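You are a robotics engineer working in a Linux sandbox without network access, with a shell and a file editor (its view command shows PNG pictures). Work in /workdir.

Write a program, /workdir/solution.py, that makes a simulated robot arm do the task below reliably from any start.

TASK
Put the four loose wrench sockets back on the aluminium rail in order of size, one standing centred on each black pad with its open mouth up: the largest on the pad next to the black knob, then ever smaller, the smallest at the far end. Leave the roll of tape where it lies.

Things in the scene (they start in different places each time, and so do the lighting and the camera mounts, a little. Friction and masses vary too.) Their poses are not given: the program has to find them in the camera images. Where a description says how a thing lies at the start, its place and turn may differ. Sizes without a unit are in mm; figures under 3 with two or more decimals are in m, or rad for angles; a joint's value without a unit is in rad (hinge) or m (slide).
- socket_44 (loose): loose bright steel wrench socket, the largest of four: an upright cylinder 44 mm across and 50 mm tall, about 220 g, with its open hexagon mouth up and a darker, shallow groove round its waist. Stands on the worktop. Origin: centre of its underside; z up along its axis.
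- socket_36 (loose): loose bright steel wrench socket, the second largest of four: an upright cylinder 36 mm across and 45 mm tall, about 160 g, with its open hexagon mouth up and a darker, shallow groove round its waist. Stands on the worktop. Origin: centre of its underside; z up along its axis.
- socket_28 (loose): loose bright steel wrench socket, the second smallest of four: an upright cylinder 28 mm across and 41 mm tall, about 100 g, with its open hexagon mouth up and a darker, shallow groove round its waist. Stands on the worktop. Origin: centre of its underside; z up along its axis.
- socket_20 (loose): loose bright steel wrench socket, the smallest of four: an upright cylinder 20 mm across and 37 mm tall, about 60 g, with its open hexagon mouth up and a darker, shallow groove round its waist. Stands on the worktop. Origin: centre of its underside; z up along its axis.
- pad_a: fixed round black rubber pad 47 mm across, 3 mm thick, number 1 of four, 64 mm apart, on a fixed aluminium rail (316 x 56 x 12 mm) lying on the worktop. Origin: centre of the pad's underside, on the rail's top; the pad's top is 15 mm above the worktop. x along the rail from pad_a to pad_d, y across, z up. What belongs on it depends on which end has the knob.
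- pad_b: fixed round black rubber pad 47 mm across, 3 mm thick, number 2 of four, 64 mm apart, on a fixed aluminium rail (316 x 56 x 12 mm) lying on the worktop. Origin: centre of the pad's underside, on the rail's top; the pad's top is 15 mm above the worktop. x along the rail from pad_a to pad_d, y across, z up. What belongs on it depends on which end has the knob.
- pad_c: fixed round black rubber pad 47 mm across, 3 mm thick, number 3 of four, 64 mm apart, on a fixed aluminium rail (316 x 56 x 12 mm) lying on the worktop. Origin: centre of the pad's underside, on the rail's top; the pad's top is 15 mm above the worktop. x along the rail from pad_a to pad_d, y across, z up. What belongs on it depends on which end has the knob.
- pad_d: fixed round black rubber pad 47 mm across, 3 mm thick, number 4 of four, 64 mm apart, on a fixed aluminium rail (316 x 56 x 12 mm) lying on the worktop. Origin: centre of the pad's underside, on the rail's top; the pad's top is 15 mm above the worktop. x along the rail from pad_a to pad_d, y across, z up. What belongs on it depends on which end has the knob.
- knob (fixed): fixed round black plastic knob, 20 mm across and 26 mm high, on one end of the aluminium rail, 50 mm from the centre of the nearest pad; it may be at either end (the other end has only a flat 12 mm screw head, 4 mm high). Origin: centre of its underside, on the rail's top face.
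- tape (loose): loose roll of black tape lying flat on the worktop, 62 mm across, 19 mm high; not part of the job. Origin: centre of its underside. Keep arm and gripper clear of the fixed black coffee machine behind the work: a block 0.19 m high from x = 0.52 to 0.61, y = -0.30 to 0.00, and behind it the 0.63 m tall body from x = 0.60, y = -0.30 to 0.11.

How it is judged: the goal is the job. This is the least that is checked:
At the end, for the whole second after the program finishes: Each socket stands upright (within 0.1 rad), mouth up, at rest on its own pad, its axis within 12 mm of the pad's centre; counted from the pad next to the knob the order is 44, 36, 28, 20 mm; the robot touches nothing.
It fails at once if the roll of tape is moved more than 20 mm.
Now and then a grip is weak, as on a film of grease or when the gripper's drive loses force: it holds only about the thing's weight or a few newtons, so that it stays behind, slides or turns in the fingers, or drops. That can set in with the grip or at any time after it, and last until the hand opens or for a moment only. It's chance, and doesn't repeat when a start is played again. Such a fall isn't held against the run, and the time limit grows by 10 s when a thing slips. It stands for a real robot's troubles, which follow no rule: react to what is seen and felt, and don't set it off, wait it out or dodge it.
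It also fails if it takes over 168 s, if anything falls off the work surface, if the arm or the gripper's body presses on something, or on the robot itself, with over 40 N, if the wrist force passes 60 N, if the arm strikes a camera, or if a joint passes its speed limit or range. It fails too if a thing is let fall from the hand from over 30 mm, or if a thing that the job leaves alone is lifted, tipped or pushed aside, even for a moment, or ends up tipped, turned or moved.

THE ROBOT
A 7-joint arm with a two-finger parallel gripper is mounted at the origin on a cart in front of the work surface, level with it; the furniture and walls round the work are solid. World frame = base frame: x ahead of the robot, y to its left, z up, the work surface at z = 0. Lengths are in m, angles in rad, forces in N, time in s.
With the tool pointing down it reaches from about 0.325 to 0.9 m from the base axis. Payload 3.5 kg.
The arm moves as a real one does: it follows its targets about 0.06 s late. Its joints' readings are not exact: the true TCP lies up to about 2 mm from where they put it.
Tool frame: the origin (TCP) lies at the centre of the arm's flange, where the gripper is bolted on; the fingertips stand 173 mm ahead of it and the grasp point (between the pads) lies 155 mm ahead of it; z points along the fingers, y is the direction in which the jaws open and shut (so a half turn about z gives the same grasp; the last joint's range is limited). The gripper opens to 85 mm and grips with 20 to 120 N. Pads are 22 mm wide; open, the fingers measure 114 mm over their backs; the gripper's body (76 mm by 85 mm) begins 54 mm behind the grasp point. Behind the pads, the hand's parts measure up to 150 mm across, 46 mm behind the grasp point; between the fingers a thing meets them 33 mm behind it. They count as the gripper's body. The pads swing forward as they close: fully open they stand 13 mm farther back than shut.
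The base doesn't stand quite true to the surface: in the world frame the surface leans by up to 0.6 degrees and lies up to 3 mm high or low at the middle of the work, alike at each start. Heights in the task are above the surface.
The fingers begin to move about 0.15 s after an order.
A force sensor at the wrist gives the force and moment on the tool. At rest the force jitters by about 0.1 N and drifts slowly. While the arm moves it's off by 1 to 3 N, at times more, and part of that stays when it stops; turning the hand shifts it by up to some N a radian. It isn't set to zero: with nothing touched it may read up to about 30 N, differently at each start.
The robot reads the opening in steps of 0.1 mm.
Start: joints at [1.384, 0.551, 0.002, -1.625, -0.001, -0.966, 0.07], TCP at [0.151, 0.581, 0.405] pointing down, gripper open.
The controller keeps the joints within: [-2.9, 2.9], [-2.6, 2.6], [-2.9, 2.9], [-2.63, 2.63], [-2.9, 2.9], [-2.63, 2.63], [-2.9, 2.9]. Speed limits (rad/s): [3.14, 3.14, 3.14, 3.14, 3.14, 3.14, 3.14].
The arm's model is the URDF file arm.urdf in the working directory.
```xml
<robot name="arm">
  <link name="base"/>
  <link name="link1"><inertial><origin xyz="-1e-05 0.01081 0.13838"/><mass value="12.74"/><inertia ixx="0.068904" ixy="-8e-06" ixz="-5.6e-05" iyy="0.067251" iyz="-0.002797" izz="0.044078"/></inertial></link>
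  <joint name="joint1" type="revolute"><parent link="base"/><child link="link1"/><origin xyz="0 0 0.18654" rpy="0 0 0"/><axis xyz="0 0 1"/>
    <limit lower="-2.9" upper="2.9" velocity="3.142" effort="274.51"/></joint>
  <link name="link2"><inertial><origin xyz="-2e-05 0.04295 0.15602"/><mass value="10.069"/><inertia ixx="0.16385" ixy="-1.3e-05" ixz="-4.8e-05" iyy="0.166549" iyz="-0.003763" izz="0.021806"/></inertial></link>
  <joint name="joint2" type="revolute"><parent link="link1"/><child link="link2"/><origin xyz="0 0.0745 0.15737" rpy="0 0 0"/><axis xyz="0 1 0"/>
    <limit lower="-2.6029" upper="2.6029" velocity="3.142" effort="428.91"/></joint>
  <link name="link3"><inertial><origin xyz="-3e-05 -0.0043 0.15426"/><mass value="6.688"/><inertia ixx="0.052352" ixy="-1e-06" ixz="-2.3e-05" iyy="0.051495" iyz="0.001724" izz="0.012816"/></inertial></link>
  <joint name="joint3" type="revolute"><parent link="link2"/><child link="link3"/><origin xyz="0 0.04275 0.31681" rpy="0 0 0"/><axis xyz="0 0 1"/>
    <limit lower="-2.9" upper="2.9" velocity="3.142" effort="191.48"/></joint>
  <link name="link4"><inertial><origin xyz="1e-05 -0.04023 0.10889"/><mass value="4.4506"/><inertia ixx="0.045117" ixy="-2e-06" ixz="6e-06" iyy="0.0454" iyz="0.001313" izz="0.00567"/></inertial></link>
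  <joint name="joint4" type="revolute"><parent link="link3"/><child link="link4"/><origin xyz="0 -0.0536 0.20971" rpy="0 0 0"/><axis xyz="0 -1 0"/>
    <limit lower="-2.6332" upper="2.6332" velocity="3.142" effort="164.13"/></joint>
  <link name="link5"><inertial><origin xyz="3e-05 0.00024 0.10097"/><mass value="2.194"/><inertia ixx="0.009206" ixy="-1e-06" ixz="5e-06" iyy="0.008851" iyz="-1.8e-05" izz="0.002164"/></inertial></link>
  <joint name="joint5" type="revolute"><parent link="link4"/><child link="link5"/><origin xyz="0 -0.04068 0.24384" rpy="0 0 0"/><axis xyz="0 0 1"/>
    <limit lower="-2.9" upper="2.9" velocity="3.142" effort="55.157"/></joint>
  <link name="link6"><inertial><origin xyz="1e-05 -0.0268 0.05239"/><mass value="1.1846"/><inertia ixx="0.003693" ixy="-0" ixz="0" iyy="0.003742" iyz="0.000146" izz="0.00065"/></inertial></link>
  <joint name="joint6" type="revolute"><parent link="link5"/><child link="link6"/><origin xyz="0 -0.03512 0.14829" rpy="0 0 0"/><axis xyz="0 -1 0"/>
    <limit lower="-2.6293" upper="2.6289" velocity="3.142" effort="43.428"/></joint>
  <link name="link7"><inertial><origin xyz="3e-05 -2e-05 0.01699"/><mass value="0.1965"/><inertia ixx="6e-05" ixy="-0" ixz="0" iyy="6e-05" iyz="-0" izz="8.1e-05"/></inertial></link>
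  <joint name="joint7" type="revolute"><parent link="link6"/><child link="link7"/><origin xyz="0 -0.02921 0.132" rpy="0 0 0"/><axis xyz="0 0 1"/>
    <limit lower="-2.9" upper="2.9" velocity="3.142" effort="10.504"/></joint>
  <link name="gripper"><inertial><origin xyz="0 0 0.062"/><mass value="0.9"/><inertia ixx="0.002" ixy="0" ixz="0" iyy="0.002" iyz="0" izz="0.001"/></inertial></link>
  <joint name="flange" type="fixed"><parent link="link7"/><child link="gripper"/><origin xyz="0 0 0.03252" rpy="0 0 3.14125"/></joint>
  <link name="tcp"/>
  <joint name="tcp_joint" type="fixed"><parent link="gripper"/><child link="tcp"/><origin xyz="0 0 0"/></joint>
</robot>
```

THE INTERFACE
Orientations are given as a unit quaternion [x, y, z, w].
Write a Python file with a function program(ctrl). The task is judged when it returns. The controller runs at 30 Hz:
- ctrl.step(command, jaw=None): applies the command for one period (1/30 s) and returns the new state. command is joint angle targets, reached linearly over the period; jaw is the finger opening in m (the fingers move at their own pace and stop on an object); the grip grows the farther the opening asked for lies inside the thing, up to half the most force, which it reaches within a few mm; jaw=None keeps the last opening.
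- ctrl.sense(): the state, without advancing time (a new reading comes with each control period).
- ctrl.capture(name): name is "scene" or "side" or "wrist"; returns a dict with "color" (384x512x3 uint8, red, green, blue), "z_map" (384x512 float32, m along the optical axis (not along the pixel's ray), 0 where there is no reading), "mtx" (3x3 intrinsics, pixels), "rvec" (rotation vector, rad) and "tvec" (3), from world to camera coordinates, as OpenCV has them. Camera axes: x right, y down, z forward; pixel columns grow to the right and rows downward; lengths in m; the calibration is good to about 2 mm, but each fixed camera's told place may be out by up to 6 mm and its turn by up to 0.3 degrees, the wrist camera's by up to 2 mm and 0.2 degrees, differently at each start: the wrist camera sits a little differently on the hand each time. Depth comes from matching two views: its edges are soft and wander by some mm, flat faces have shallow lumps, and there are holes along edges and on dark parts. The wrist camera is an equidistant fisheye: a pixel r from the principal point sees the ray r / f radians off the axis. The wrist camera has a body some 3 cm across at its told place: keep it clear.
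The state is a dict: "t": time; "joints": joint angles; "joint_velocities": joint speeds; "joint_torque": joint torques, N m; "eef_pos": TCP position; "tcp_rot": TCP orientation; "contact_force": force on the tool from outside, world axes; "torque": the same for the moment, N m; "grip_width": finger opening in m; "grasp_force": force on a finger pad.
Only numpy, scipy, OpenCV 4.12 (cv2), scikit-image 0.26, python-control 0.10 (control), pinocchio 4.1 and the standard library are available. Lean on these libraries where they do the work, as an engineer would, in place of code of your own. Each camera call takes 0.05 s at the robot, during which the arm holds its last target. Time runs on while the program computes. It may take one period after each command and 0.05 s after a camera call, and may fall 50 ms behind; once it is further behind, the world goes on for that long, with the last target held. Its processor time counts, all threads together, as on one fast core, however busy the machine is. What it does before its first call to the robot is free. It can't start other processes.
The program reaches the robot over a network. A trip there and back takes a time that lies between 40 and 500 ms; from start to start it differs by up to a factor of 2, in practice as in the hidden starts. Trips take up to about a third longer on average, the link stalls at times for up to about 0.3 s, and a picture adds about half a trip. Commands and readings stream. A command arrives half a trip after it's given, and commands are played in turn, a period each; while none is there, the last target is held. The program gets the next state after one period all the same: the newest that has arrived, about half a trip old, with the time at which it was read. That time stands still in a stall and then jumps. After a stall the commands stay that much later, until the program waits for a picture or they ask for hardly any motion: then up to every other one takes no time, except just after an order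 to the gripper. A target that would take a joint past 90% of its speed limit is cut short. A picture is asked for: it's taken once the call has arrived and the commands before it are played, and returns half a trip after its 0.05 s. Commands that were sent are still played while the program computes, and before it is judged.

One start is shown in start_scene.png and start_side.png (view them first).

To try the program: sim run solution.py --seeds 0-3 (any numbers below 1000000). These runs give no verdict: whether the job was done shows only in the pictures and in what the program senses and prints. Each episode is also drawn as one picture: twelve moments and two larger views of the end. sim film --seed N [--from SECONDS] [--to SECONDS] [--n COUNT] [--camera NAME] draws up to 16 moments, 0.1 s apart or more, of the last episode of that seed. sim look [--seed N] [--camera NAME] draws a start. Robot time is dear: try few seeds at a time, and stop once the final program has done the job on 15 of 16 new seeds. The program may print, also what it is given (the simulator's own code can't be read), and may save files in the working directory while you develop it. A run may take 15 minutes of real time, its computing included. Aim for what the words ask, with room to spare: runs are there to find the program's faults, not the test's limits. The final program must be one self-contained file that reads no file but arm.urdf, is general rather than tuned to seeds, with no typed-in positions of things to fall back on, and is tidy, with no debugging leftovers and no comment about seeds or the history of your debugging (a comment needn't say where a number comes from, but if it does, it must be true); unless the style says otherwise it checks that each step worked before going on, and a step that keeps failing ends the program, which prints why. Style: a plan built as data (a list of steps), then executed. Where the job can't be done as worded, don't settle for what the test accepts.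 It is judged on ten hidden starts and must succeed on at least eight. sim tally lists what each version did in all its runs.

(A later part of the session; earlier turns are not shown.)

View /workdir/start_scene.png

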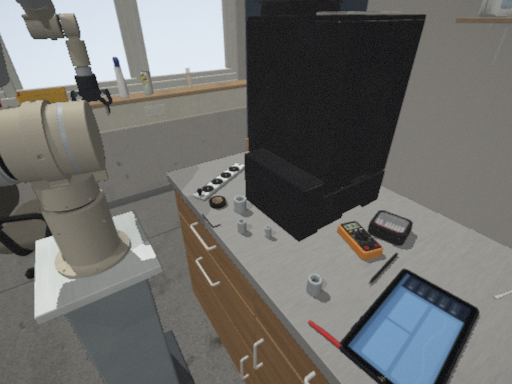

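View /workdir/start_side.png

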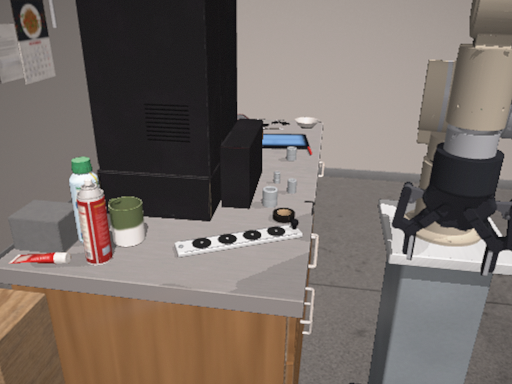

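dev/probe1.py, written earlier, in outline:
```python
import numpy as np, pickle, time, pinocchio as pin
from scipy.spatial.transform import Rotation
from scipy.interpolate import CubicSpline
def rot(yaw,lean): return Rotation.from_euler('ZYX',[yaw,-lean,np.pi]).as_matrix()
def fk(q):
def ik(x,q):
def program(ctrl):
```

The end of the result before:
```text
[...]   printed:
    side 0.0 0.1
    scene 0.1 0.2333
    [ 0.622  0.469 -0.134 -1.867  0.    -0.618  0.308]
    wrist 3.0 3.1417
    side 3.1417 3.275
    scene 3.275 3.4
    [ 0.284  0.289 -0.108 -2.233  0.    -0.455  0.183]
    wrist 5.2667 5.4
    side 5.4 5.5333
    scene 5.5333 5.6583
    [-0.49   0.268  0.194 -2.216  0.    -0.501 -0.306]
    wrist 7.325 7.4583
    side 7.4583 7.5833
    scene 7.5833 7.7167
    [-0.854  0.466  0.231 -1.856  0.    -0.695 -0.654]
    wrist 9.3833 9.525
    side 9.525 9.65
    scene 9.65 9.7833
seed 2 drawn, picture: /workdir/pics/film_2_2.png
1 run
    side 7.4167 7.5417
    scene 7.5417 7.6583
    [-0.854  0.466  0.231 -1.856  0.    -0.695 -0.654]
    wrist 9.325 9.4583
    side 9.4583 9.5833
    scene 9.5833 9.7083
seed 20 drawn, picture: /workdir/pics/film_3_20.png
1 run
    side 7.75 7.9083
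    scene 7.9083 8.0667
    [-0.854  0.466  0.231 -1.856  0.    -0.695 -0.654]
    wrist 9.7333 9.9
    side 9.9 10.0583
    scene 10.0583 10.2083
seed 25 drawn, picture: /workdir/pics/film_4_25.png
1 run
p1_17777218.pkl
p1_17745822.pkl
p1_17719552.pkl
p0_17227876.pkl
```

```bash
cd /workdir; cat > dev/a2.py <<'E'
import pickle,glob,numpy as np,cv2,sys
def cloud(c):
    K=c['mtx'];Rm=cv2.Rodrigues(c['rvec'])[0];p=-Rm.T@c['tvec'];v,u=np.mgrid[:384,:512];z=c['z_map']
    a=(u-K[0,2])/K[0,0];b=(v-K[1,2])/K[1,1]
    if c['name']=='wrist':
        r=np.hypot(a,b)+1e-9;a,b=a*np.tan(r)/r,b*np.tan(r)/r
    return np.stack([a*z,b*z,z],-1)@Rm+p
if __name__=='__main__':
  rows=[]
  for f in sorted(glob.glob('data/p1*'))[:2]:
    caps,log=pickle.load(open(f,'rb'));W=[c for c in caps if c['name']=='wrist']
    rows.append(np.hstack([c['color'][...,::-1] for c in W]))
    hs=[]
    for c in W:
        P=cloud(c);h=cv2.applyColorMap(np.clip((P[...,2]+.01)/.07*255,0,255).astype(np.uint8),cv2.COLORMAP_TURBO);h[c['z_map']==0]=0;hs.append(h)
    rows.append(np.hstack(hs))
  cv2.imwrite('m.png',np.vstack(rows))
  cv2.imwrite('m2.png',np.vstack([np.hstack([c['color'][...,::-1] for c in caps[2:] if c['name']==n]) for n in('side','scene')]))
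E
python3 dev/a2.py
```

View /workdir/m.png

View /workdir/m2.png

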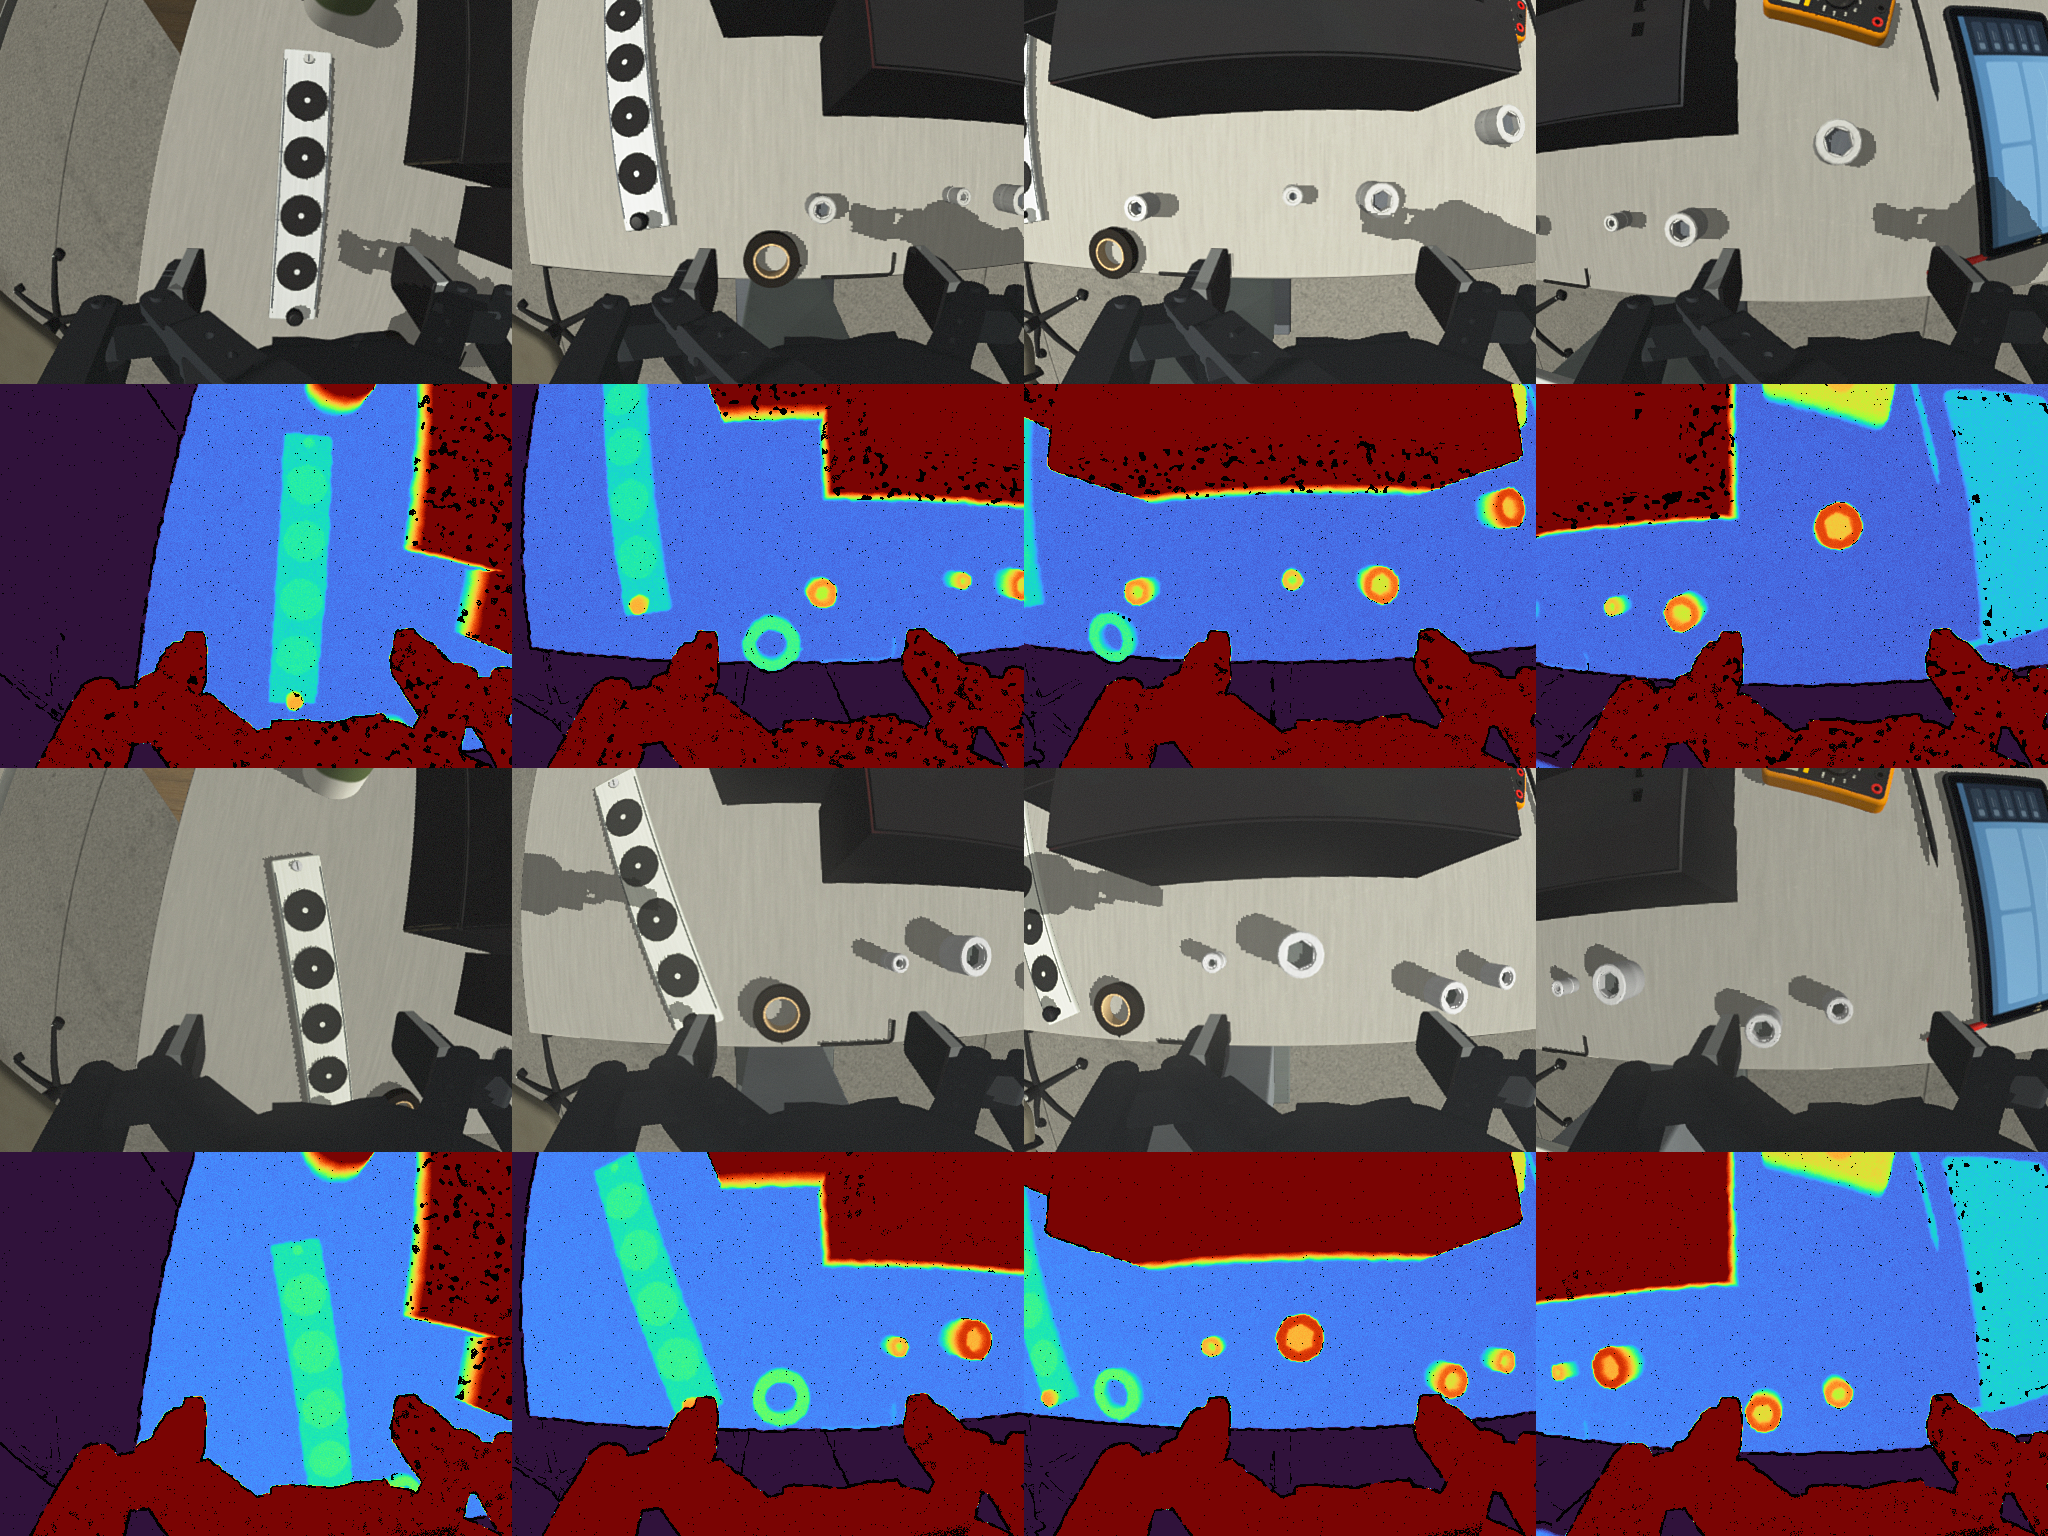

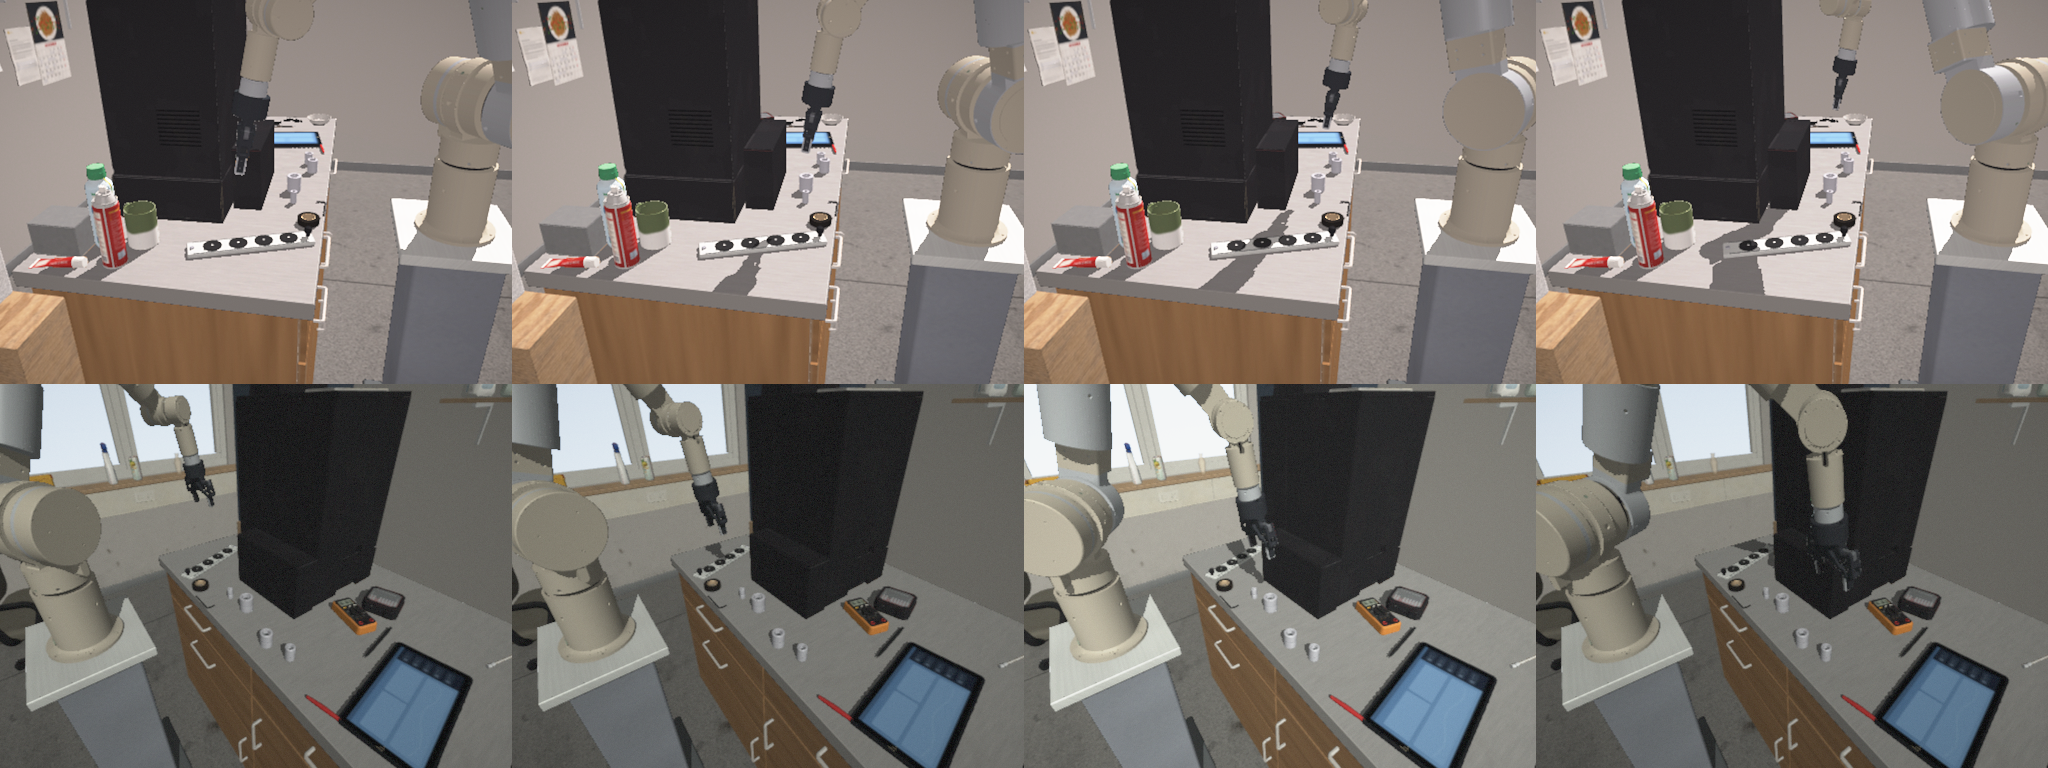

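```bash
cd /workdir; cat > dev/a3.py <<'E'
import sys;sys.path.insert(0,'dev')
from a2 import *;from probe1 import *
np.set_printoptions(precision=4,suppress=True,linewidth=150)
pts={k:[] for k in('hand','wh',6,5,4)}
for f in sorted(glob.glob('data/p1*')):
    caps,log=pickle.load(open(f,'rb'))
    for c in caps:
        P=cloud(c)[c['z_map']>0];q=c['s']['joints'];fk(q)
        T=D.oMf[F];L=(P-T.translation)@T.rotation
        if c['name']=='wrist':
            pts['wh'].append(L[(abs(L[:,0])<.06)&(L[:,2]<.18)&(abs(L[:,1])<.1)])
            m=(abs(P[:,2])<.008)&(P[:,0]>.36)&(P[:,1]<.36)&(P[:,1]>-.5);Q=P[m]
            for it in range(3):
                A=np.c_[Q[:,0]-.48,Q[:,1],np.ones(len(Q))];w=np.linalg.lstsq(A,Q[:,2],rcond=None)[0];r=Q[:,2]-A@w;Q=Q[abs(r)<2.5*r.std()]
            b=P[(P[:,2]>.05)&(P[:,2]<.17)&(P[:,1]>-.29)&(P[:,1]<-.01)&(abs(P[:,0]-.52)<.03)]
            t=P[(P[:,2]>.25)&(P[:,0]>.62)&(abs(P[:,1]-.11)<.03)];t2=P[(P[:,2]>.05)&(P[:,0]>.62)&(abs(P[:,1]+.3)<.03)]
            print(w,w@[*(Q.mean(0)[:2]-[.48,0]),1].__add__([]) if 0 else '',r.std().round(5),'dq',abs(q-c['q']).max().round(4),'block',np.percentile(b[:,0],[5,50,95]) if len(b) else '',np.median(t[:,1]) if len(t) else '',np.median(t2[:,1]) if len(t2) else '')
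        else:
            pts['hand'].append(L[(abs(L[:,0])<.1)&(abs(L[:,1])<.1)&(L[:,2]>-.25)&(L[:,2]<.18)])
            for j in (6,5,4):
                T=D.oMi[j];L=(P-T.translation)@T.rotation;pts[j].append(L[(abs(L[:,:2])<.13).all(1)&(L[:,2]>-.15)&(L[:,2]<.3)])
ims=[]
for k,v in pts.items():
    v=np.vstack(v);col=[]
    for ax in(0,1):
        im=np.full((700,380,3),255,np.uint8);S=1400
        u=(190+v[:,ax]*S).astype(int);w=(300+v[:,2]*S).astype(int);m=(u>=0)&(u<380)&(w>=0)&(w<700);im[w[m],u[m]]=0
        for g in np.arange(-.2,.3,.05):
            cv2.line(im,(0,int(300+g*S)),(380,int(300+g*S)),(0,200,0));cv2.line(im,(int(190+g*S),0),(int(190+g*S),700),(0,200,0) if abs(g)>.01 else (0,0,255));cv2.putText(im,'%.2f'%g,(0,int(300+g*S)),0,.4,(255,0,0))
        cv2.putText(im,f'{k} {"xy"[ax]}',(250,20),0,.6,(255,0,0));col.append(im)
    ims.append(np.vstack(col))
cv2.imwrite('m.png',np.hstack(ims))
E
python3 dev/a3.py
```

View /workdir/m.png

```text
[ 0.0009 -0.0016  0.0003]  0.00075 dq 0.0004 block [0.5114 0.5157 0.5173]  
[ 0.0002 -0.0006 -0.0004]  0.00074 dq 0.0003 block [0.5158 0.5176 0.5203]  
[ 0.0003  0.0009 -0.0007]  0.00074 dq 0.0004 block [0.5167 0.52   0.5235]  
[ 0.0002  0.0018 -0.0008]  0.00073 dq 0.0005 block [0.5202 0.5226 0.5244]  -0.29756119570030143
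[-0.0015  0.0002  0.002 ]  0.00075 dq 0.0003 block [0.515  0.5173 0.519 ]  
[-0.002   0.0017  0.0014]  0.00073 dq 0.0003 block [0.517  0.519  0.5217]  
[-0.0019  0.0033  0.0015]  0.00073 dq 0.0004 block [0.5173 0.5209 0.5247]  
[-0.0018  0.0041  0.002 ]  0.00073 dq 0.0006 block [0.5201 0.5235 0.5254]  -0.2962430797006746
[ 0.0016  0.0018 -0.0009]  0.00075 dq 0.0004 block [0.5103 0.5164 0.518 ]  
[ 0.0015  0.0026 -0.0008]  0.00073 dq 0.0003 block [0.5172 0.519  0.522 ]  
[ 0.0015  0.0043 -0.0005]  0.00074 dq 0.0004 block [0.5171 0.5208 0.5247]  
[0.0016 0.0051 0.0001]  0.00073 dq 0.0005 block [0.5198 0.5231 0.5249]  -0.29480369377169396
```

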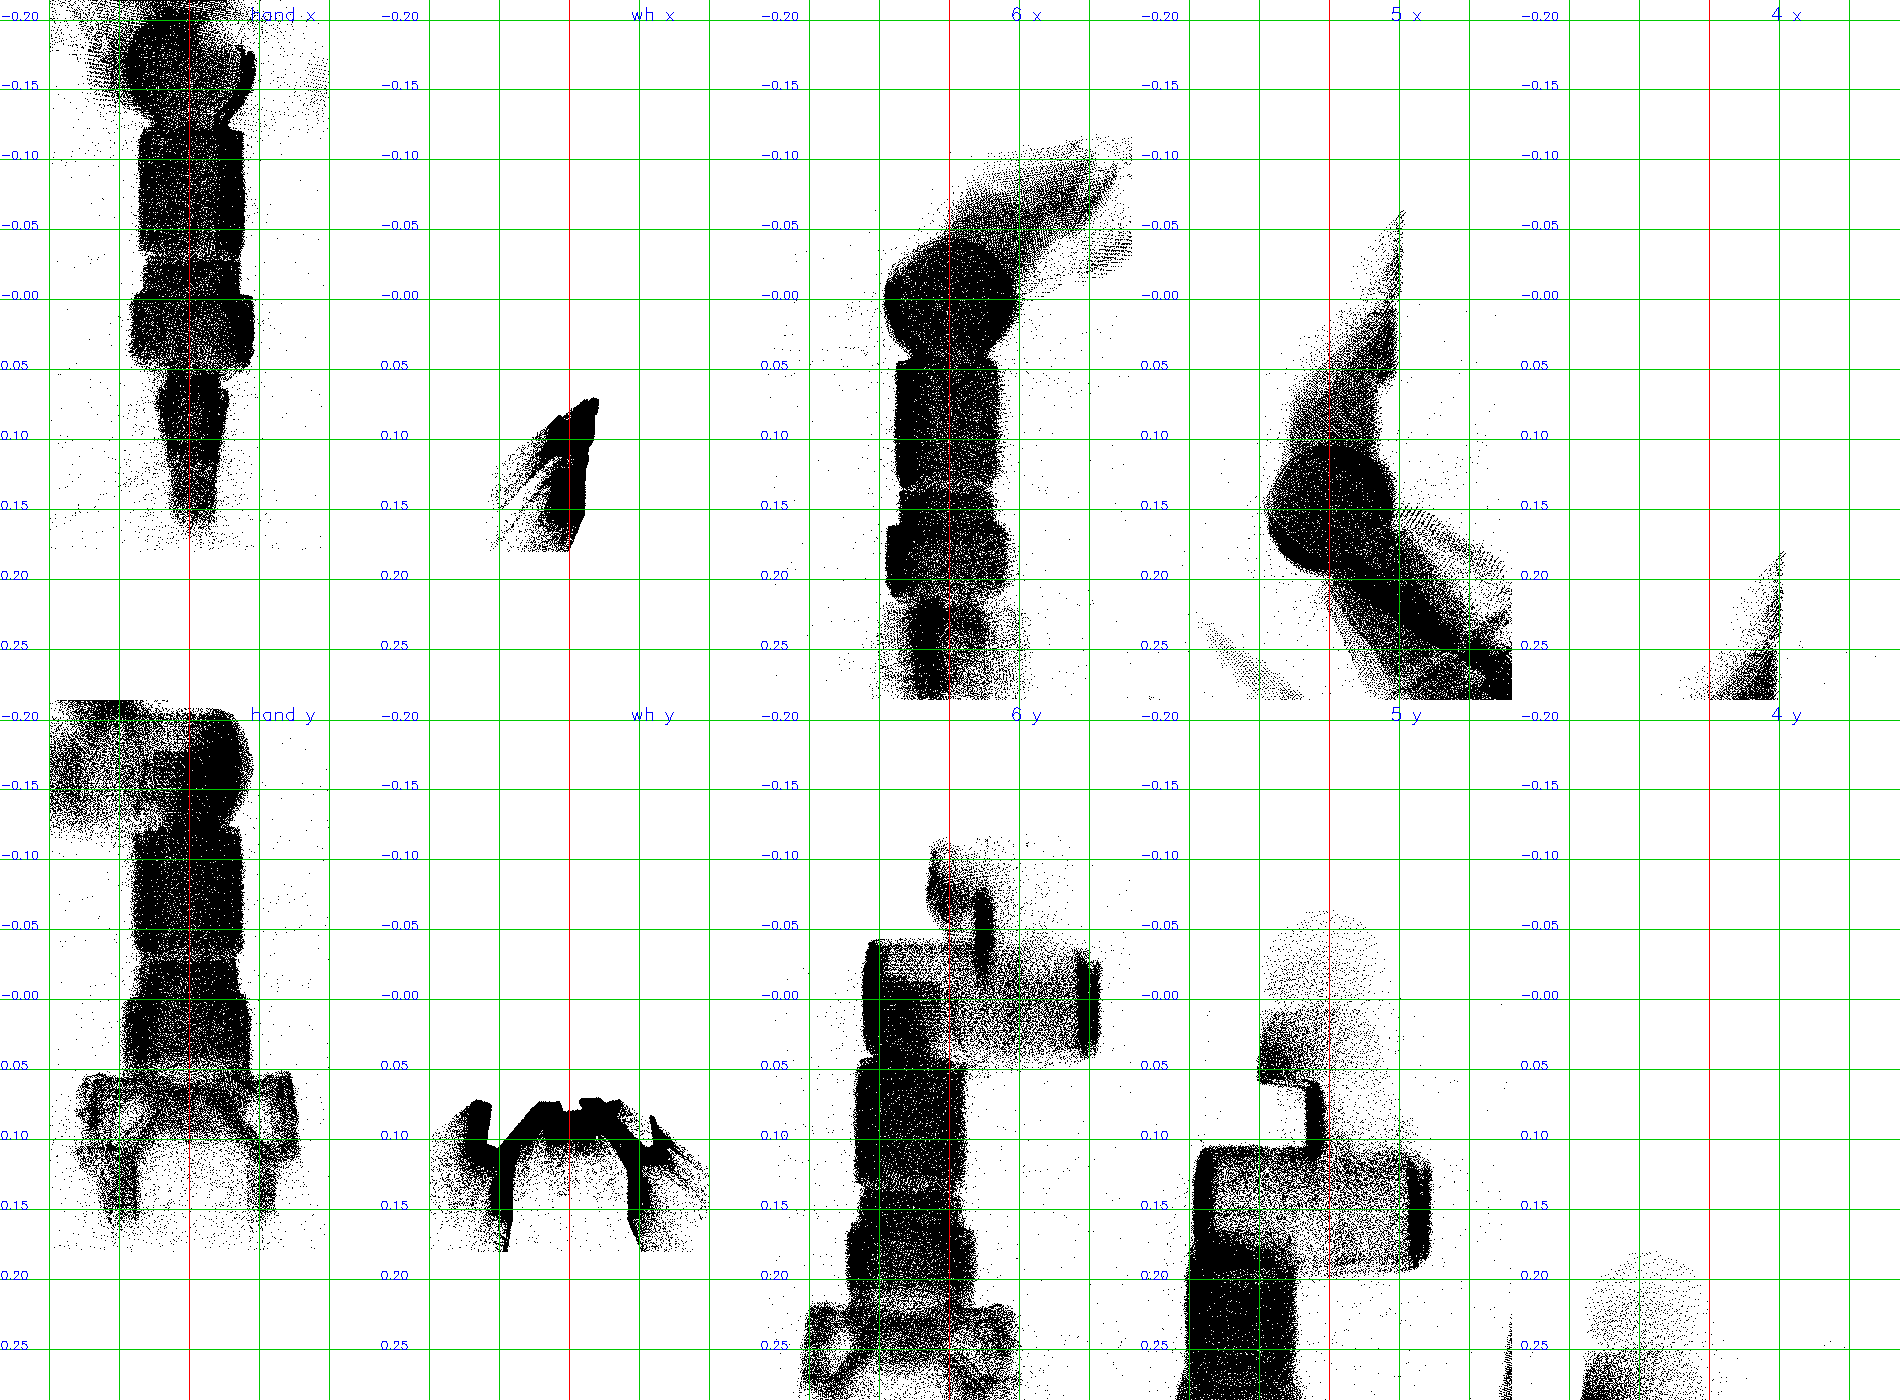

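```bash
cd /workdir; cat > solution.py <<'E'
"""Stand four wrench sockets on the pads of a rail, the largest next to the knob.

The wrist camera surveys the worktop, a plan (a list of steps) is built from what
it saw, and the plan is executed with a check after each step.  After a failed step
the hand is freed, the worktop is surveyed again and the rest is planned anew.

A hand pose is [x, y, z, yaw, lean].  x, y, z is the grasp point, z above the
worktop.  yaw is the heading of the hand's camera side.  lean tips the hand back
about the jaw axis, which keeps it off the coffee machine and leaves the finger
pads flat against an upright socket.
"""
import itertools
from collections import Counter, namedtuple
from dataclasses import dataclass

import cv2
import numpy as np
import pinocchio as pin
from scipy import ndimage, optimize
from scipy.spatial.transform import Rotation
from skimage.feature import peak_local_max
from skimage.graph import route_through_array

# The things (m).
Socket = namedtuple("Socket", "name diameter height")
SOCKETS = (Socket("socket_44", 0.044, 0.050), Socket("socket_36", 0.036, 0.045),
           Socket("socket_28", 0.028, 0.041), Socket("socket_20", 0.020, 0.037))
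PAD_DIAMETER, PAD_PITCH, PAD_TOP = 0.047, 0.064, 0.015
KNOB_DIAMETER, KNOB_OFFSET, KNOB_TOP = 0.020, 0.050, 0.038
MACHINE = (((0.515, -0.30), (0.61, 0.00), 0.19),      # near corner, far corner, height
           ((0.60, -0.30), (0.90, 0.11), 0.63))

# The robot.
PERIOD = 1 / 30
GRASP_REACH = 0.155             # flange to grasp point
WRIST_REACH = 0.320             # wrist axis to grasp point
SHOULDER = np.array([0.0, 0.0, 0.344])
TIGHTEST_FOLD = 0.295           # least distance from shoulder to wrist
JAW_OPEN = 0.085

# The way of working.
GRASP_HEIGHT = 0.030            # grasp point above a socket's underside
JAW_PLAY, JAW_SQUEEZE = 0.013, 0.008
CARRY_HEIGHTS = np.array([0.010, 0.028, 0.076])       # of the socket's underside
HOVER, CRUISE = 0.12, 0.23      # heights of the grasp point for close looks and travel
LANE_X = MACHINE[1][0][0] - 0.17                      # travel lane before the machine
YAWS = np.radians(np.arange(-75, 76, 15))
LEANS = np.radians([0, 8, 16, 22, 28])
LEAST_GAP, AMPLE_GAP = 0.002, 0.025
TRAVEL_SPEED, NEAR_SPEED, CARRY_SPEED = 0.30, 0.08, 0.11
BUMP_FORCE, TOUCH_FORCE = 18.0, 5.0
CENTRED = 0.005
ATTEMPTS = 3
VIEWPOINTS = np.array([[0.54, 0.23, CRUISE, 0.2, 0.15], [0.41, 0.20, CRUISE, 0.0, 0.10],
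                       [0.40, 0.00, CRUISE, 0.0, 0.10], [0.40, -0.19, CRUISE, 0.0, 0.10],
                       [0.43, -0.39, CRUISE, 0.0, 0.15]])


class StepFailed(Exception):
    """A step did not work; the message says why."""


# ---------------------------------------------------------------- geometry

def hand_rotation(yaw, lean):
    return Rotation.from_euler("ZYX", [yaw, -lean, np.pi]).as_matrix()


def at_height(pose, z):
    return np.r_[pose[:2], z, pose[3:]]


def box_edges(low, high, spacing=0.009):
    """Points along the edges of a box."""
    axes = [np.linspace(a, b, int(abs(b - a) / spacing) + 2) for a, b in zip(low, high)]
    grid = np.stack(np.meshgrid(*axes), -1).reshape(-1, 3)
    return grid[(np.isclose(grid, low) | np.isclose(grid, high)).sum(1) >= 2]


def hand_outline(opening, camera):
    """Points that bound the hand, in tool axes from the grasp point."""
    jaw = opening / 2
    tip = 0.018 - 0.013 * (opening / JAW_OPEN) ** 3
    finger = np.vstack([
        box_edges((-0.011, jaw, tip - 0.032), (0.011, jaw + 0.015, tip)),
        box_edges((-0.014, jaw, tip - 0.043), (0.014, jaw + 0.024, tip - 0.032)),
        box_edges((-0.020, jaw, -0.055), (0.020, jaw + 0.033, tip - 0.043)),
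        box_edges((-0.020, 0.043, -0.100), (0.020, 0.072, -0.055))])
    body = box_edges((-0.040, -0.043, -0.155), (0.040, 0.043, -0.054))
    last_link = box_edges((-0.036, -0.036, -0.280), (0.036, 0.036, -0.155), 0.02)
    return np.vstack([finger, finger * [1, -1, 1], body, last_link,
                      box_edges(camera - 0.017, camera + 0.017)])


def underside(socket, lean):
    """Points round a held socket's underside, in tool axes from the grasp point."""
    turn = np.linspace(0, 2 * np.pi, 16, endpoint=False)
    ring = np.c_[np.cos(turn), np.sin(turn), 0 * turn] * socket.diameter / 2
    return (ring - [0, 0, GRASP_HEIGHT]) @ hand_rotation(0, lean)


def timed(waypoints, speed):
    """Poses, one per period, along a polyline, with rounded corners and soft ends."""
    waypoints = np.array(waypoints)
    lengths = np.linalg.norm(np.diff(waypoints, axis=0) * [1, 1, 1, 0.2, 0.3], axis=1)
    times = np.r_[0, np.cumsum(lengths / speed + 1e-6)]
    ramp = 5 if speed <= CARRY_SPEED else 9
    clock = np.arange(-ramp, times[-1] / PERIOD + ramp + 1) * PERIOD
    poses = np.column_stack([np.interp(clock, times, column) for column in waypoints.T])
    for _ in range(2):
        poses = ndimage.uniform_filter1d(poses, ramp, axis=0, mode="nearest")
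    return poses


# ---------------------------------------------------------------- free space

class Room:
    """How far the hand is from the things, judged on a height map of the worktop."""

    CELL = 0.002
    ORIGIN = np.array([0.0, -0.85])
    SHAPE = (450, 750)
    LEVELS = np.r_[np.arange(0.004, 0.07, 0.004), 0.08, 0.1, 0.13, 0.16, 0.195, 0.3]

    def __init__(self, fixed, standing):
        heights = fixed.copy()
        for socket, foot in standing.items():
            self.draw_disc(heights, foot, socket.diameter, foot[2] + socket.height)
        self.distance = self.CELL * np.stack([
            cv2.distanceTransform(np.uint8(heights <= level), cv2.DIST_L2, 5)
            for level in self.LEVELS]) - self.CELL / 2

    @classmethod
    def cell(cls, xy):
        return np.rint((np.asarray(xy)[..., :2] - cls.ORIGIN) / cls.CELL).astype(int)

    @classmethod
    def draw_disc(cls, heights, centre, diameter, height):
        row, column = cls.cell(centre).tolist()
        cv2.circle(heights, (column, row), round(diameter / 2 / cls.CELL), float(height), -1)

    def gaps(self, outline, spots, z, yaw, lean):
        """The sideways gap round hand and wrist with the grasp point at each of the spots."""
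        rotation = hand_rotation(yaw, lean)
        points = outline @ rotation.T
        levels = np.searchsorted(self.LEVELS[1:], z + points[:, 2] - 0.003)
        stride = np.array([self.SHAPE[1], 1])
        offsets = np.unique(levels * np.prod(self.SHAPE)
                            + np.rint(points[:, :2] / self.CELL).astype(int) @ stride)
        hand = self.distance.take((self.cell(spots) @ stride)[:, None] + offsets, mode="clip")

        # The wrist's housing lies along its axis, to the left of the arm's plane.
        wrist = np.c_[spots, np.full(len(spots), z)] - WRIST_REACH * rotation[:, 2]
        left = np.cross(wrist - SHOULDER, rotation[:, 2])
        left /= np.linalg.norm(left, axis=1, keepdims=True)
        housing = np.min([self.distance[-1].take(self.cell(wrist + s * left) @ stride, mode="clip")
                          for s in (0.0, 0.05, 0.105)], axis=0) - 0.06
        fold = np.linalg.norm(wrist - SHOULDER, axis=1) - TIGHTEST_FOLD
        return np.min([hand.min(1), housing, fold], axis=0)

    def gap(self, outline, pose):
        return self.gaps(outline, pose[None, :2], *pose[2:])[0]

    def require_clear(self, outline, poses):
        for pose in poses[::2]:
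            if self.gap(outline, pose) < LEAST_GAP:
                raise StepFailed(f"no room for the hand at {pose.round(3)}")

    def route(self, outline, start, goal, front_edge):
        """Waypoints for a held socket that keep it low and well clear of things."""
        pitch = 0.01
        xs = np.arange(min(front_edge + 0.05, start[0], goal[0]),
                       max(start[0], goal[0]) + 2 * pitch, pitch)
        ys = np.arange(min(start[1], goal[1]) - 0.04, max(start[1], goal[1]) + 0.07, pitch)
        yaws = YAWS[(YAWS > min(start[3], goal[3], 0) - 0.3)
                    & (YAWS < max(start[3], goal[3], 0) + 0.3)]
        axes = (xs, ys, CARRY_HEIGHTS + GRASP_HEIGHT, yaws)
        spots = np.array(list(itertools.product(xs, ys)))
        gaps = np.column_stack([self.gaps(outline, spots, z, yaw, goal[4])
                                for z, yaw in itertools.product(*axes[2:])])
        gaps = gaps.reshape([len(axis) for axis in axes])
        cost = (np.array([1, 2.5, 12])[:, None] + 20 * crowding(gaps)
                + 1000 * (gaps < 2 * LEAST_GAP))
        ends = [[np.argmin(abs(axis - value)) for axis, value in zip(axes, pose)]
                for pose in (start, goal)]
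        cells = np.array(route_through_array(cost, *ends)[0])
        path = np.column_stack([axis[i] for axis, i in zip(axes, cells.T)]
                               + [np.full(len(cells), goal[4])])
        path[:, 2] = ndimage.maximum_filter1d(path[:, 2], 3)
        path = np.vstack([start, path[1:-1], goal])
        sideways = [0, 1, 3]
        path[1:-1, sideways] = ndimage.uniform_filter1d(path, 3, axis=0)[1:-1, sideways]
        return path


def crowding(gap):
    """0 for an ample gap, rising to 1 at contact."""
    return np.maximum(1 - gap / AMPLE_GAP, 0) ** 2


# ---------------------------------------------------------------- seeing

class View:
    """A wrist camera picture as points: x and y in the world, z above the worktop."""

    def __init__(self, shot, worktop):
        self.shot = shot
        self.grey = cv2.cvtColor(shot["color"], cv2.COLOR_RGB2GRAY)
        self.rotation = cv2.Rodrigues(np.asarray(shot["rvec"], float))[0]
        self.eye = -self.rotation.T @ shot["tvec"]
        self.worktop = worktop
        depth = cv2.medianBlur(shot["z_map"], 3)
        rows, columns = np.indices(depth.shape)
        slant = (np.dstack([columns, rows]) - shot["mtx"][:2, 2]) / shot["mtx"][0, 0]
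        angle = np.linalg.norm(slant, axis=2, keepdims=True) + 1e-9
        rays = np.dstack([slant * np.tan(angle) / angle, np.ones_like(depth)])
        self.points = (rays * depth[..., None]) @ self.rotation + self.eye
        self.points[..., 2] -= self.points[..., :2] @ worktop[:2] + worktop[2]
        self.valid = depth > 0
        self.fingers = cv2.dilate(np.uint8(self.valid & (depth < 0.15)), np.ones((11, 11))) > 0
        relief = cv2.morphologyEx(depth, cv2.MORPH_GRADIENT, np.ones((3, 3)))
        self.smooth = self.valid & (relief < 0.005)

    def pixels(self, points):
        """Where points show in the picture (column, row)."""
        world = np.array(points, float)
        world[..., 2] += world[..., :2] @ self.worktop[:2] + self.worktop[2]
        local = (world - self.eye) @ self.rotation.T
        radius = np.linalg.norm(local[..., :2], axis=-1, keepdims=True) + 1e-9
        slant = local[..., :2] / radius * np.arctan2(radius, local[..., 2:])
        return np.float32(slant * self.shot["mtx"][0, 0] + self.shot["mtx"][:2, 2])

    def surfaces(self):
        """The trustworthy points, without the fingers and the blur along edges."""
        return self.points[self.smooth & ~self.fingers]


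def fit_worktop(points):
    """The worktop's plane (a, b, c), z = a x + b y + c, from points in the world."""
    plane = np.zeros(3)
    terms = np.c_[points[:, :2], np.ones(len(points))]
    for band in (0.008, 0.004, 0.002):
        near = abs(points[:, 2] - terms @ plane) < band
        plane = np.linalg.lstsq(terms[near], points[near, 2], rcond=None)[0]
    return plane


def find_pads(views):
    """The four pad centres, from the knob's end on."""
    cell, reach = 0.001, 27
    disc = np.hypot(*np.mgrid[-reach:reach + 1, -reach:reach + 1]) * cell
    template = np.float32(np.clip((disc - PAD_DIAMETER / 2) / cell + 0.5, 0, 1))
    sightings = []
    for view in views:
        raised = view.surfaces()
        raised = raised[abs(raised[:, 2] - PAD_TOP) < 0.002]
        if len(raised) < 2000:
            continue
        low, high = np.percentile(raised[:, :2], [2, 98], axis=0) + [[-0.04], [0.04]]
        grid = np.mgrid[low[0]:high[0]:cell, low[1]:high[1]:cell].transpose(1, 2, 0)
        pixels = view.pixels(np.dstack([grid, np.full(grid.shape[:2], PAD_TOP)]))
        shade = cv2.remap(np.log(np.float32(view.grey) + 10), pixels, None, cv2.INTER_LINEAR)
        level = view.valid & ~view.fingers & (abs(view.points[..., 2] - PAD_TOP) < 0.004)
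        level = cv2.remap(np.float32(level), pixels, None, cv2.INTER_NEAREST)
        match = cv2.matchTemplate(shade, template, cv2.TM_CCOEFF_NORMED)
        cover = cv2.matchTemplate(level, 1 - template, cv2.TM_CCORR) / (1 - template).sum()
        for peak in peak_local_max(match * (cover > 0.9), min_distance=20, threshold_abs=0.7,
                                   exclude_border=False):
            sightings.append((grid[tuple(peak + reach)], view.eye))
    pads = np.array([spot for spot, _ in best_sightings(sightings)])
    if len(pads) != 4:
        raise StepFailed(f"{len(pads)} pads seen instead of 4")
    centre = pads.mean(0)
    along = np.linalg.svd(pads - centre)[2][0]
    row = centre + np.outer((np.arange(4) - 1.5) * PAD_PITCH, along)
    if abs(row - pads[np.argsort(pads @ along)]).max() > 0.004:
        raise StepFailed("the pads seen are not evenly spaced in a row")

    points = np.vstack([view.points[view.valid & ~view.fingers] for view in views])
    tall = points[abs(points[:, 2] - KNOB_TOP) < 0.008, :2]
    votes = [np.sum(np.linalg.norm(tall - end, axis=1) < KNOB_DIAMETER / 2)
             for end in (knob_beside(row), knob_beside(row[::-1]))]
    if max(votes) < 30 + 3 * min(votes):
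        raise StepFailed("the knob is not seen at one end of the rail")
    return row if votes[0] > votes[1] else row[::-1]


def knob_beside(pads):
    return pads[0] + (pads[0] - pads[1]) * KNOB_OFFSET / PAD_PITCH


def best_sightings(sightings):
    """Of the sightings (spot, eye, ...) of each thing, the one from most nearly above."""
    best = []
    for sighting in sorted(sightings, key=lambda s: np.linalg.norm(s[0][:2] - s[1][:2])):
        if all(np.linalg.norm(sighting[0][:2] - other[0][:2]) > 0.015 for other in best):
            best.append(sighting)
    return best


def find_sockets(views):
    """The foot (centre of the underside) of each socket seen standing mouth up."""
    sightings = [(foot, view.eye, socket) for view in views for socket, foot in rims(view)]
    return {socket: foot for foot, _, socket in reversed(best_sightings(sightings))}


def rims(view):
    """Yield (socket, foot) for each level ring with a socket's size, height and mouth."""
    cloud = view.points[view.valid & ~view.fingers]
    cloud = cloud[(cloud[:, 2] > 0.020) & (cloud[:, 2] < 0.075)]
    tall = cloud[cloud[:, 2] > 0.031]
    cells = tuple(np.clip(Room.cell(tall), 0, np.subtract(Room.SHAPE, 1)).T)
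    occupied = np.zeros(Room.SHAPE, np.uint8)
    occupied[cells] = 1
    labels = cv2.connectedComponents(occupied)[1][cells]
    for label in np.flatnonzero(np.bincount(labels) > 60):
        blob = tall[labels == label]
        top = np.percentile(blob[:, 2], 85)
        rim = blob[abs(blob[:, 2] - top) < 0.003]
        hull = cv2.moments(cv2.convexHull(np.float32(rim[:, :2] * 1000)))
        if hull["m00"] < 100:
            continue
        centre = np.array([hull["m10"], hull["m01"]]) / hull["m00"] / 1000
        diameter = 2 * np.sqrt(hull["m00"] / np.pi) / 1000
        widest = 2 * np.linalg.norm(rim[:, :2] - centre, axis=1).max()
        hollow = np.mean(np.linalg.norm(rim[:, :2] - centre, axis=1) < 0.14 * diameter) < 0.02
        socket = min(SOCKETS, key=lambda s: abs(s.diameter - diameter))
        base = min((0.0, PAD_TOP), key=lambda z: abs(z + socket.height - top))
        if (hollow and widest < diameter + 0.006 and abs(socket.diameter - diameter) < 0.004
                and abs(base + socket.height - top) < 0.004):
            yield socket, np.r_[centre, base]


@dataclass
class World:
    fixed: np.ndarray           # height map of all but the sockets
    front_edge: float           # x of the worktop's edge
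    pads: dict                  # socket -> centre of the top of its pad
    standing: dict              # socket -> foot

    def room(self, without=None):
        return Room(self.fixed, {s: foot for s, foot in self.standing.items() if s != without})

    def is_home(self, socket):
        return np.linalg.norm(self.standing[socket] - self.pads[socket]) < CENTRED


def machine_heights():
    heights = np.zeros(Room.SHAPE, np.float32)
    for near, far, height in MACHINE:
        (x0, y0), (x1, y1) = Room.cell([near, far])
        heights[x0:x1 + 1, y0:y1 + 1] = height
    return heights


def build_world(views, pads):
    standing = find_sockets(views)
    missing = [socket.name for socket in SOCKETS if socket not in standing]
    if missing:
        raise StepFailed(f"not seen standing mouth up: {', '.join(missing)}")
    points = np.vstack([view.surfaces() for view in views])
    cells = Room.cell(points)
    inside = ((cells >= 0) & (cells < Room.SHAPE)).all(1)
    heights = np.zeros(Room.SHAPE, np.float32)
    np.maximum.at(heights, tuple(cells[inside].T), np.float32(points[inside, 2]))
    for socket, foot in standing.items():
        Room.draw_disc(heights, foot, socket.diameter + 0.012, foot[2])
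    heights = cv2.dilate(cv2.medianBlur(heights, 3), np.ones((3, 3)))
    Room.draw_disc(heights, knob_beside(pads), KNOB_DIAMETER + 0.002, KNOB_TOP)
    front_edge = np.percentile(points[abs(points[:, 2]) < 0.003, 0], 0.5)
    return World(np.maximum(heights, machine_heights()), front_edge,
                 {socket: np.r_[pad, PAD_TOP] for socket, pad in zip(SOCKETS, pads)}, standing)
E
cat > dev/a4.py <<'E'
import sys,time,pickle,glob;sys.path.insert(0,'.')
from solution import *
np.set_printoptions(precision=4,suppress=True,linewidth=150)
ims=[]
for f in sorted(glob.glob('data/p1*')):
    caps,log=pickle.load(open(f,'rb'));W=[c for c in caps if c['name']=='wrist']
    t=time.process_time()
    plane=fit_worktop(np.vstack([View(c,np.zeros(3)).surfaces()[::7] for c in W]));V=[View(c,plane) for c in W];print(plane,time.process_time()-t)
    for v in V: print([(s.name[-2:],p) for s,p in rims(v)])
    try:
        pads=find_pads(V);print(pads,time.process_time()-t);w=build_world(V,pads);print(w.front_edge,time.process_time()-t);w.room();print(time.process_time()-t)
        ims.append(cv2.resize(cv2.applyColorMap(np.uint8(np.clip(w.fixed/.06,0,1)*255),cv2.COLORMAP_TURBO)[420:140:-1,650:100:-1],None,fx=2,fy=2,interpolation=0))
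    except StepFailed as e: print(e)
cv2.imwrite('m.png',np.vstack(ims))
E
OMP_NUM_THREADS=1 python3 dev/a4.py
```

View /workdir/m.png

```text
[ 0.0006  0.0017 -0.0009] 0.3184464349999999
[]
[('28', array([ 0.4205, -0.0015,  0.    ])), ('20', array([ 0.4323, -0.161 ,  0.    ]))]
[('28', array([ 0.4207, -0.0018,  0.    ])), ('36', array([ 0.428 , -0.2474,  0.    ])), ('20', array([ 0.4323, -0.1606,  0.    ])), ('44', array([ 0.5135, -0.4017,  0.    ]))]
[('36', array([ 0.4293, -0.248 ,  0.    ])), ('20', array([ 0.4329, -0.1619,  0.    ])), ('44', array([ 0.5141, -0.4021,  0.    ]))]
[[0.4555 0.1923]
 [0.5188 0.2017]
 [0.5821 0.2112]
 [0.6454 0.2206]] 0.4729414049999999
0.3414962057048192 0.622811836
0.783555143
[-0.0018  0.0026  0.0023] 0.25841050099999996
[]
[('44', array([ 0.4426, -0.1669,  0.    ])), ('20', array([ 0.4343, -0.0815,  0.    ]))]
[('28', array([ 0.4175, -0.4032,  0.    ])), ('44', array([ 0.4429, -0.1672,  0.    ])), ('20', array([ 0.4339, -0.0817,  0.    ]))]
[('36', array([ 0.3987, -0.3305,  0.    ])), ('28', array([ 0.4179, -0.4037,  0.    ])), ('44', array([ 0.4431, -0.1683,  0.    ])), ('20', array([ 0.4335, -0.0824,  0.    ]))]
[[0.4196 0.146 ]
 [0.4794 0.1688]
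 [0.5392 0.1915]
 [0.599  0.2143]] 0.396678246
0.342670757142799 0.5405487029999998
0.6373951720000002
[ 0.0006  0.0027 -0.0011] 0.25572975899999983
[]
[('44', array([ 0.4577, -0.134 ,  0.    ])), ('36', array([0.4683, 0.0211, 0.    ]))]
[('28', array([ 0.4213, -0.4331,  0.    ])), ('44', array([ 0.4573, -0.1333,  0.    ])), ('36', array([0.4675, 0.0211, 0.    ]))]
[('28', array([ 0.4214, -0.4323,  0.    ])), ('44', array([ 0.4574, -0.1332,  0.    ]))]
[[0.3969 0.1533]
 [0.4584 0.1711]
 [0.5198 0.189 ]
 [0.5813 0.2069]] 0.3840763159999998
not seen standing mouth up: socket_20
```

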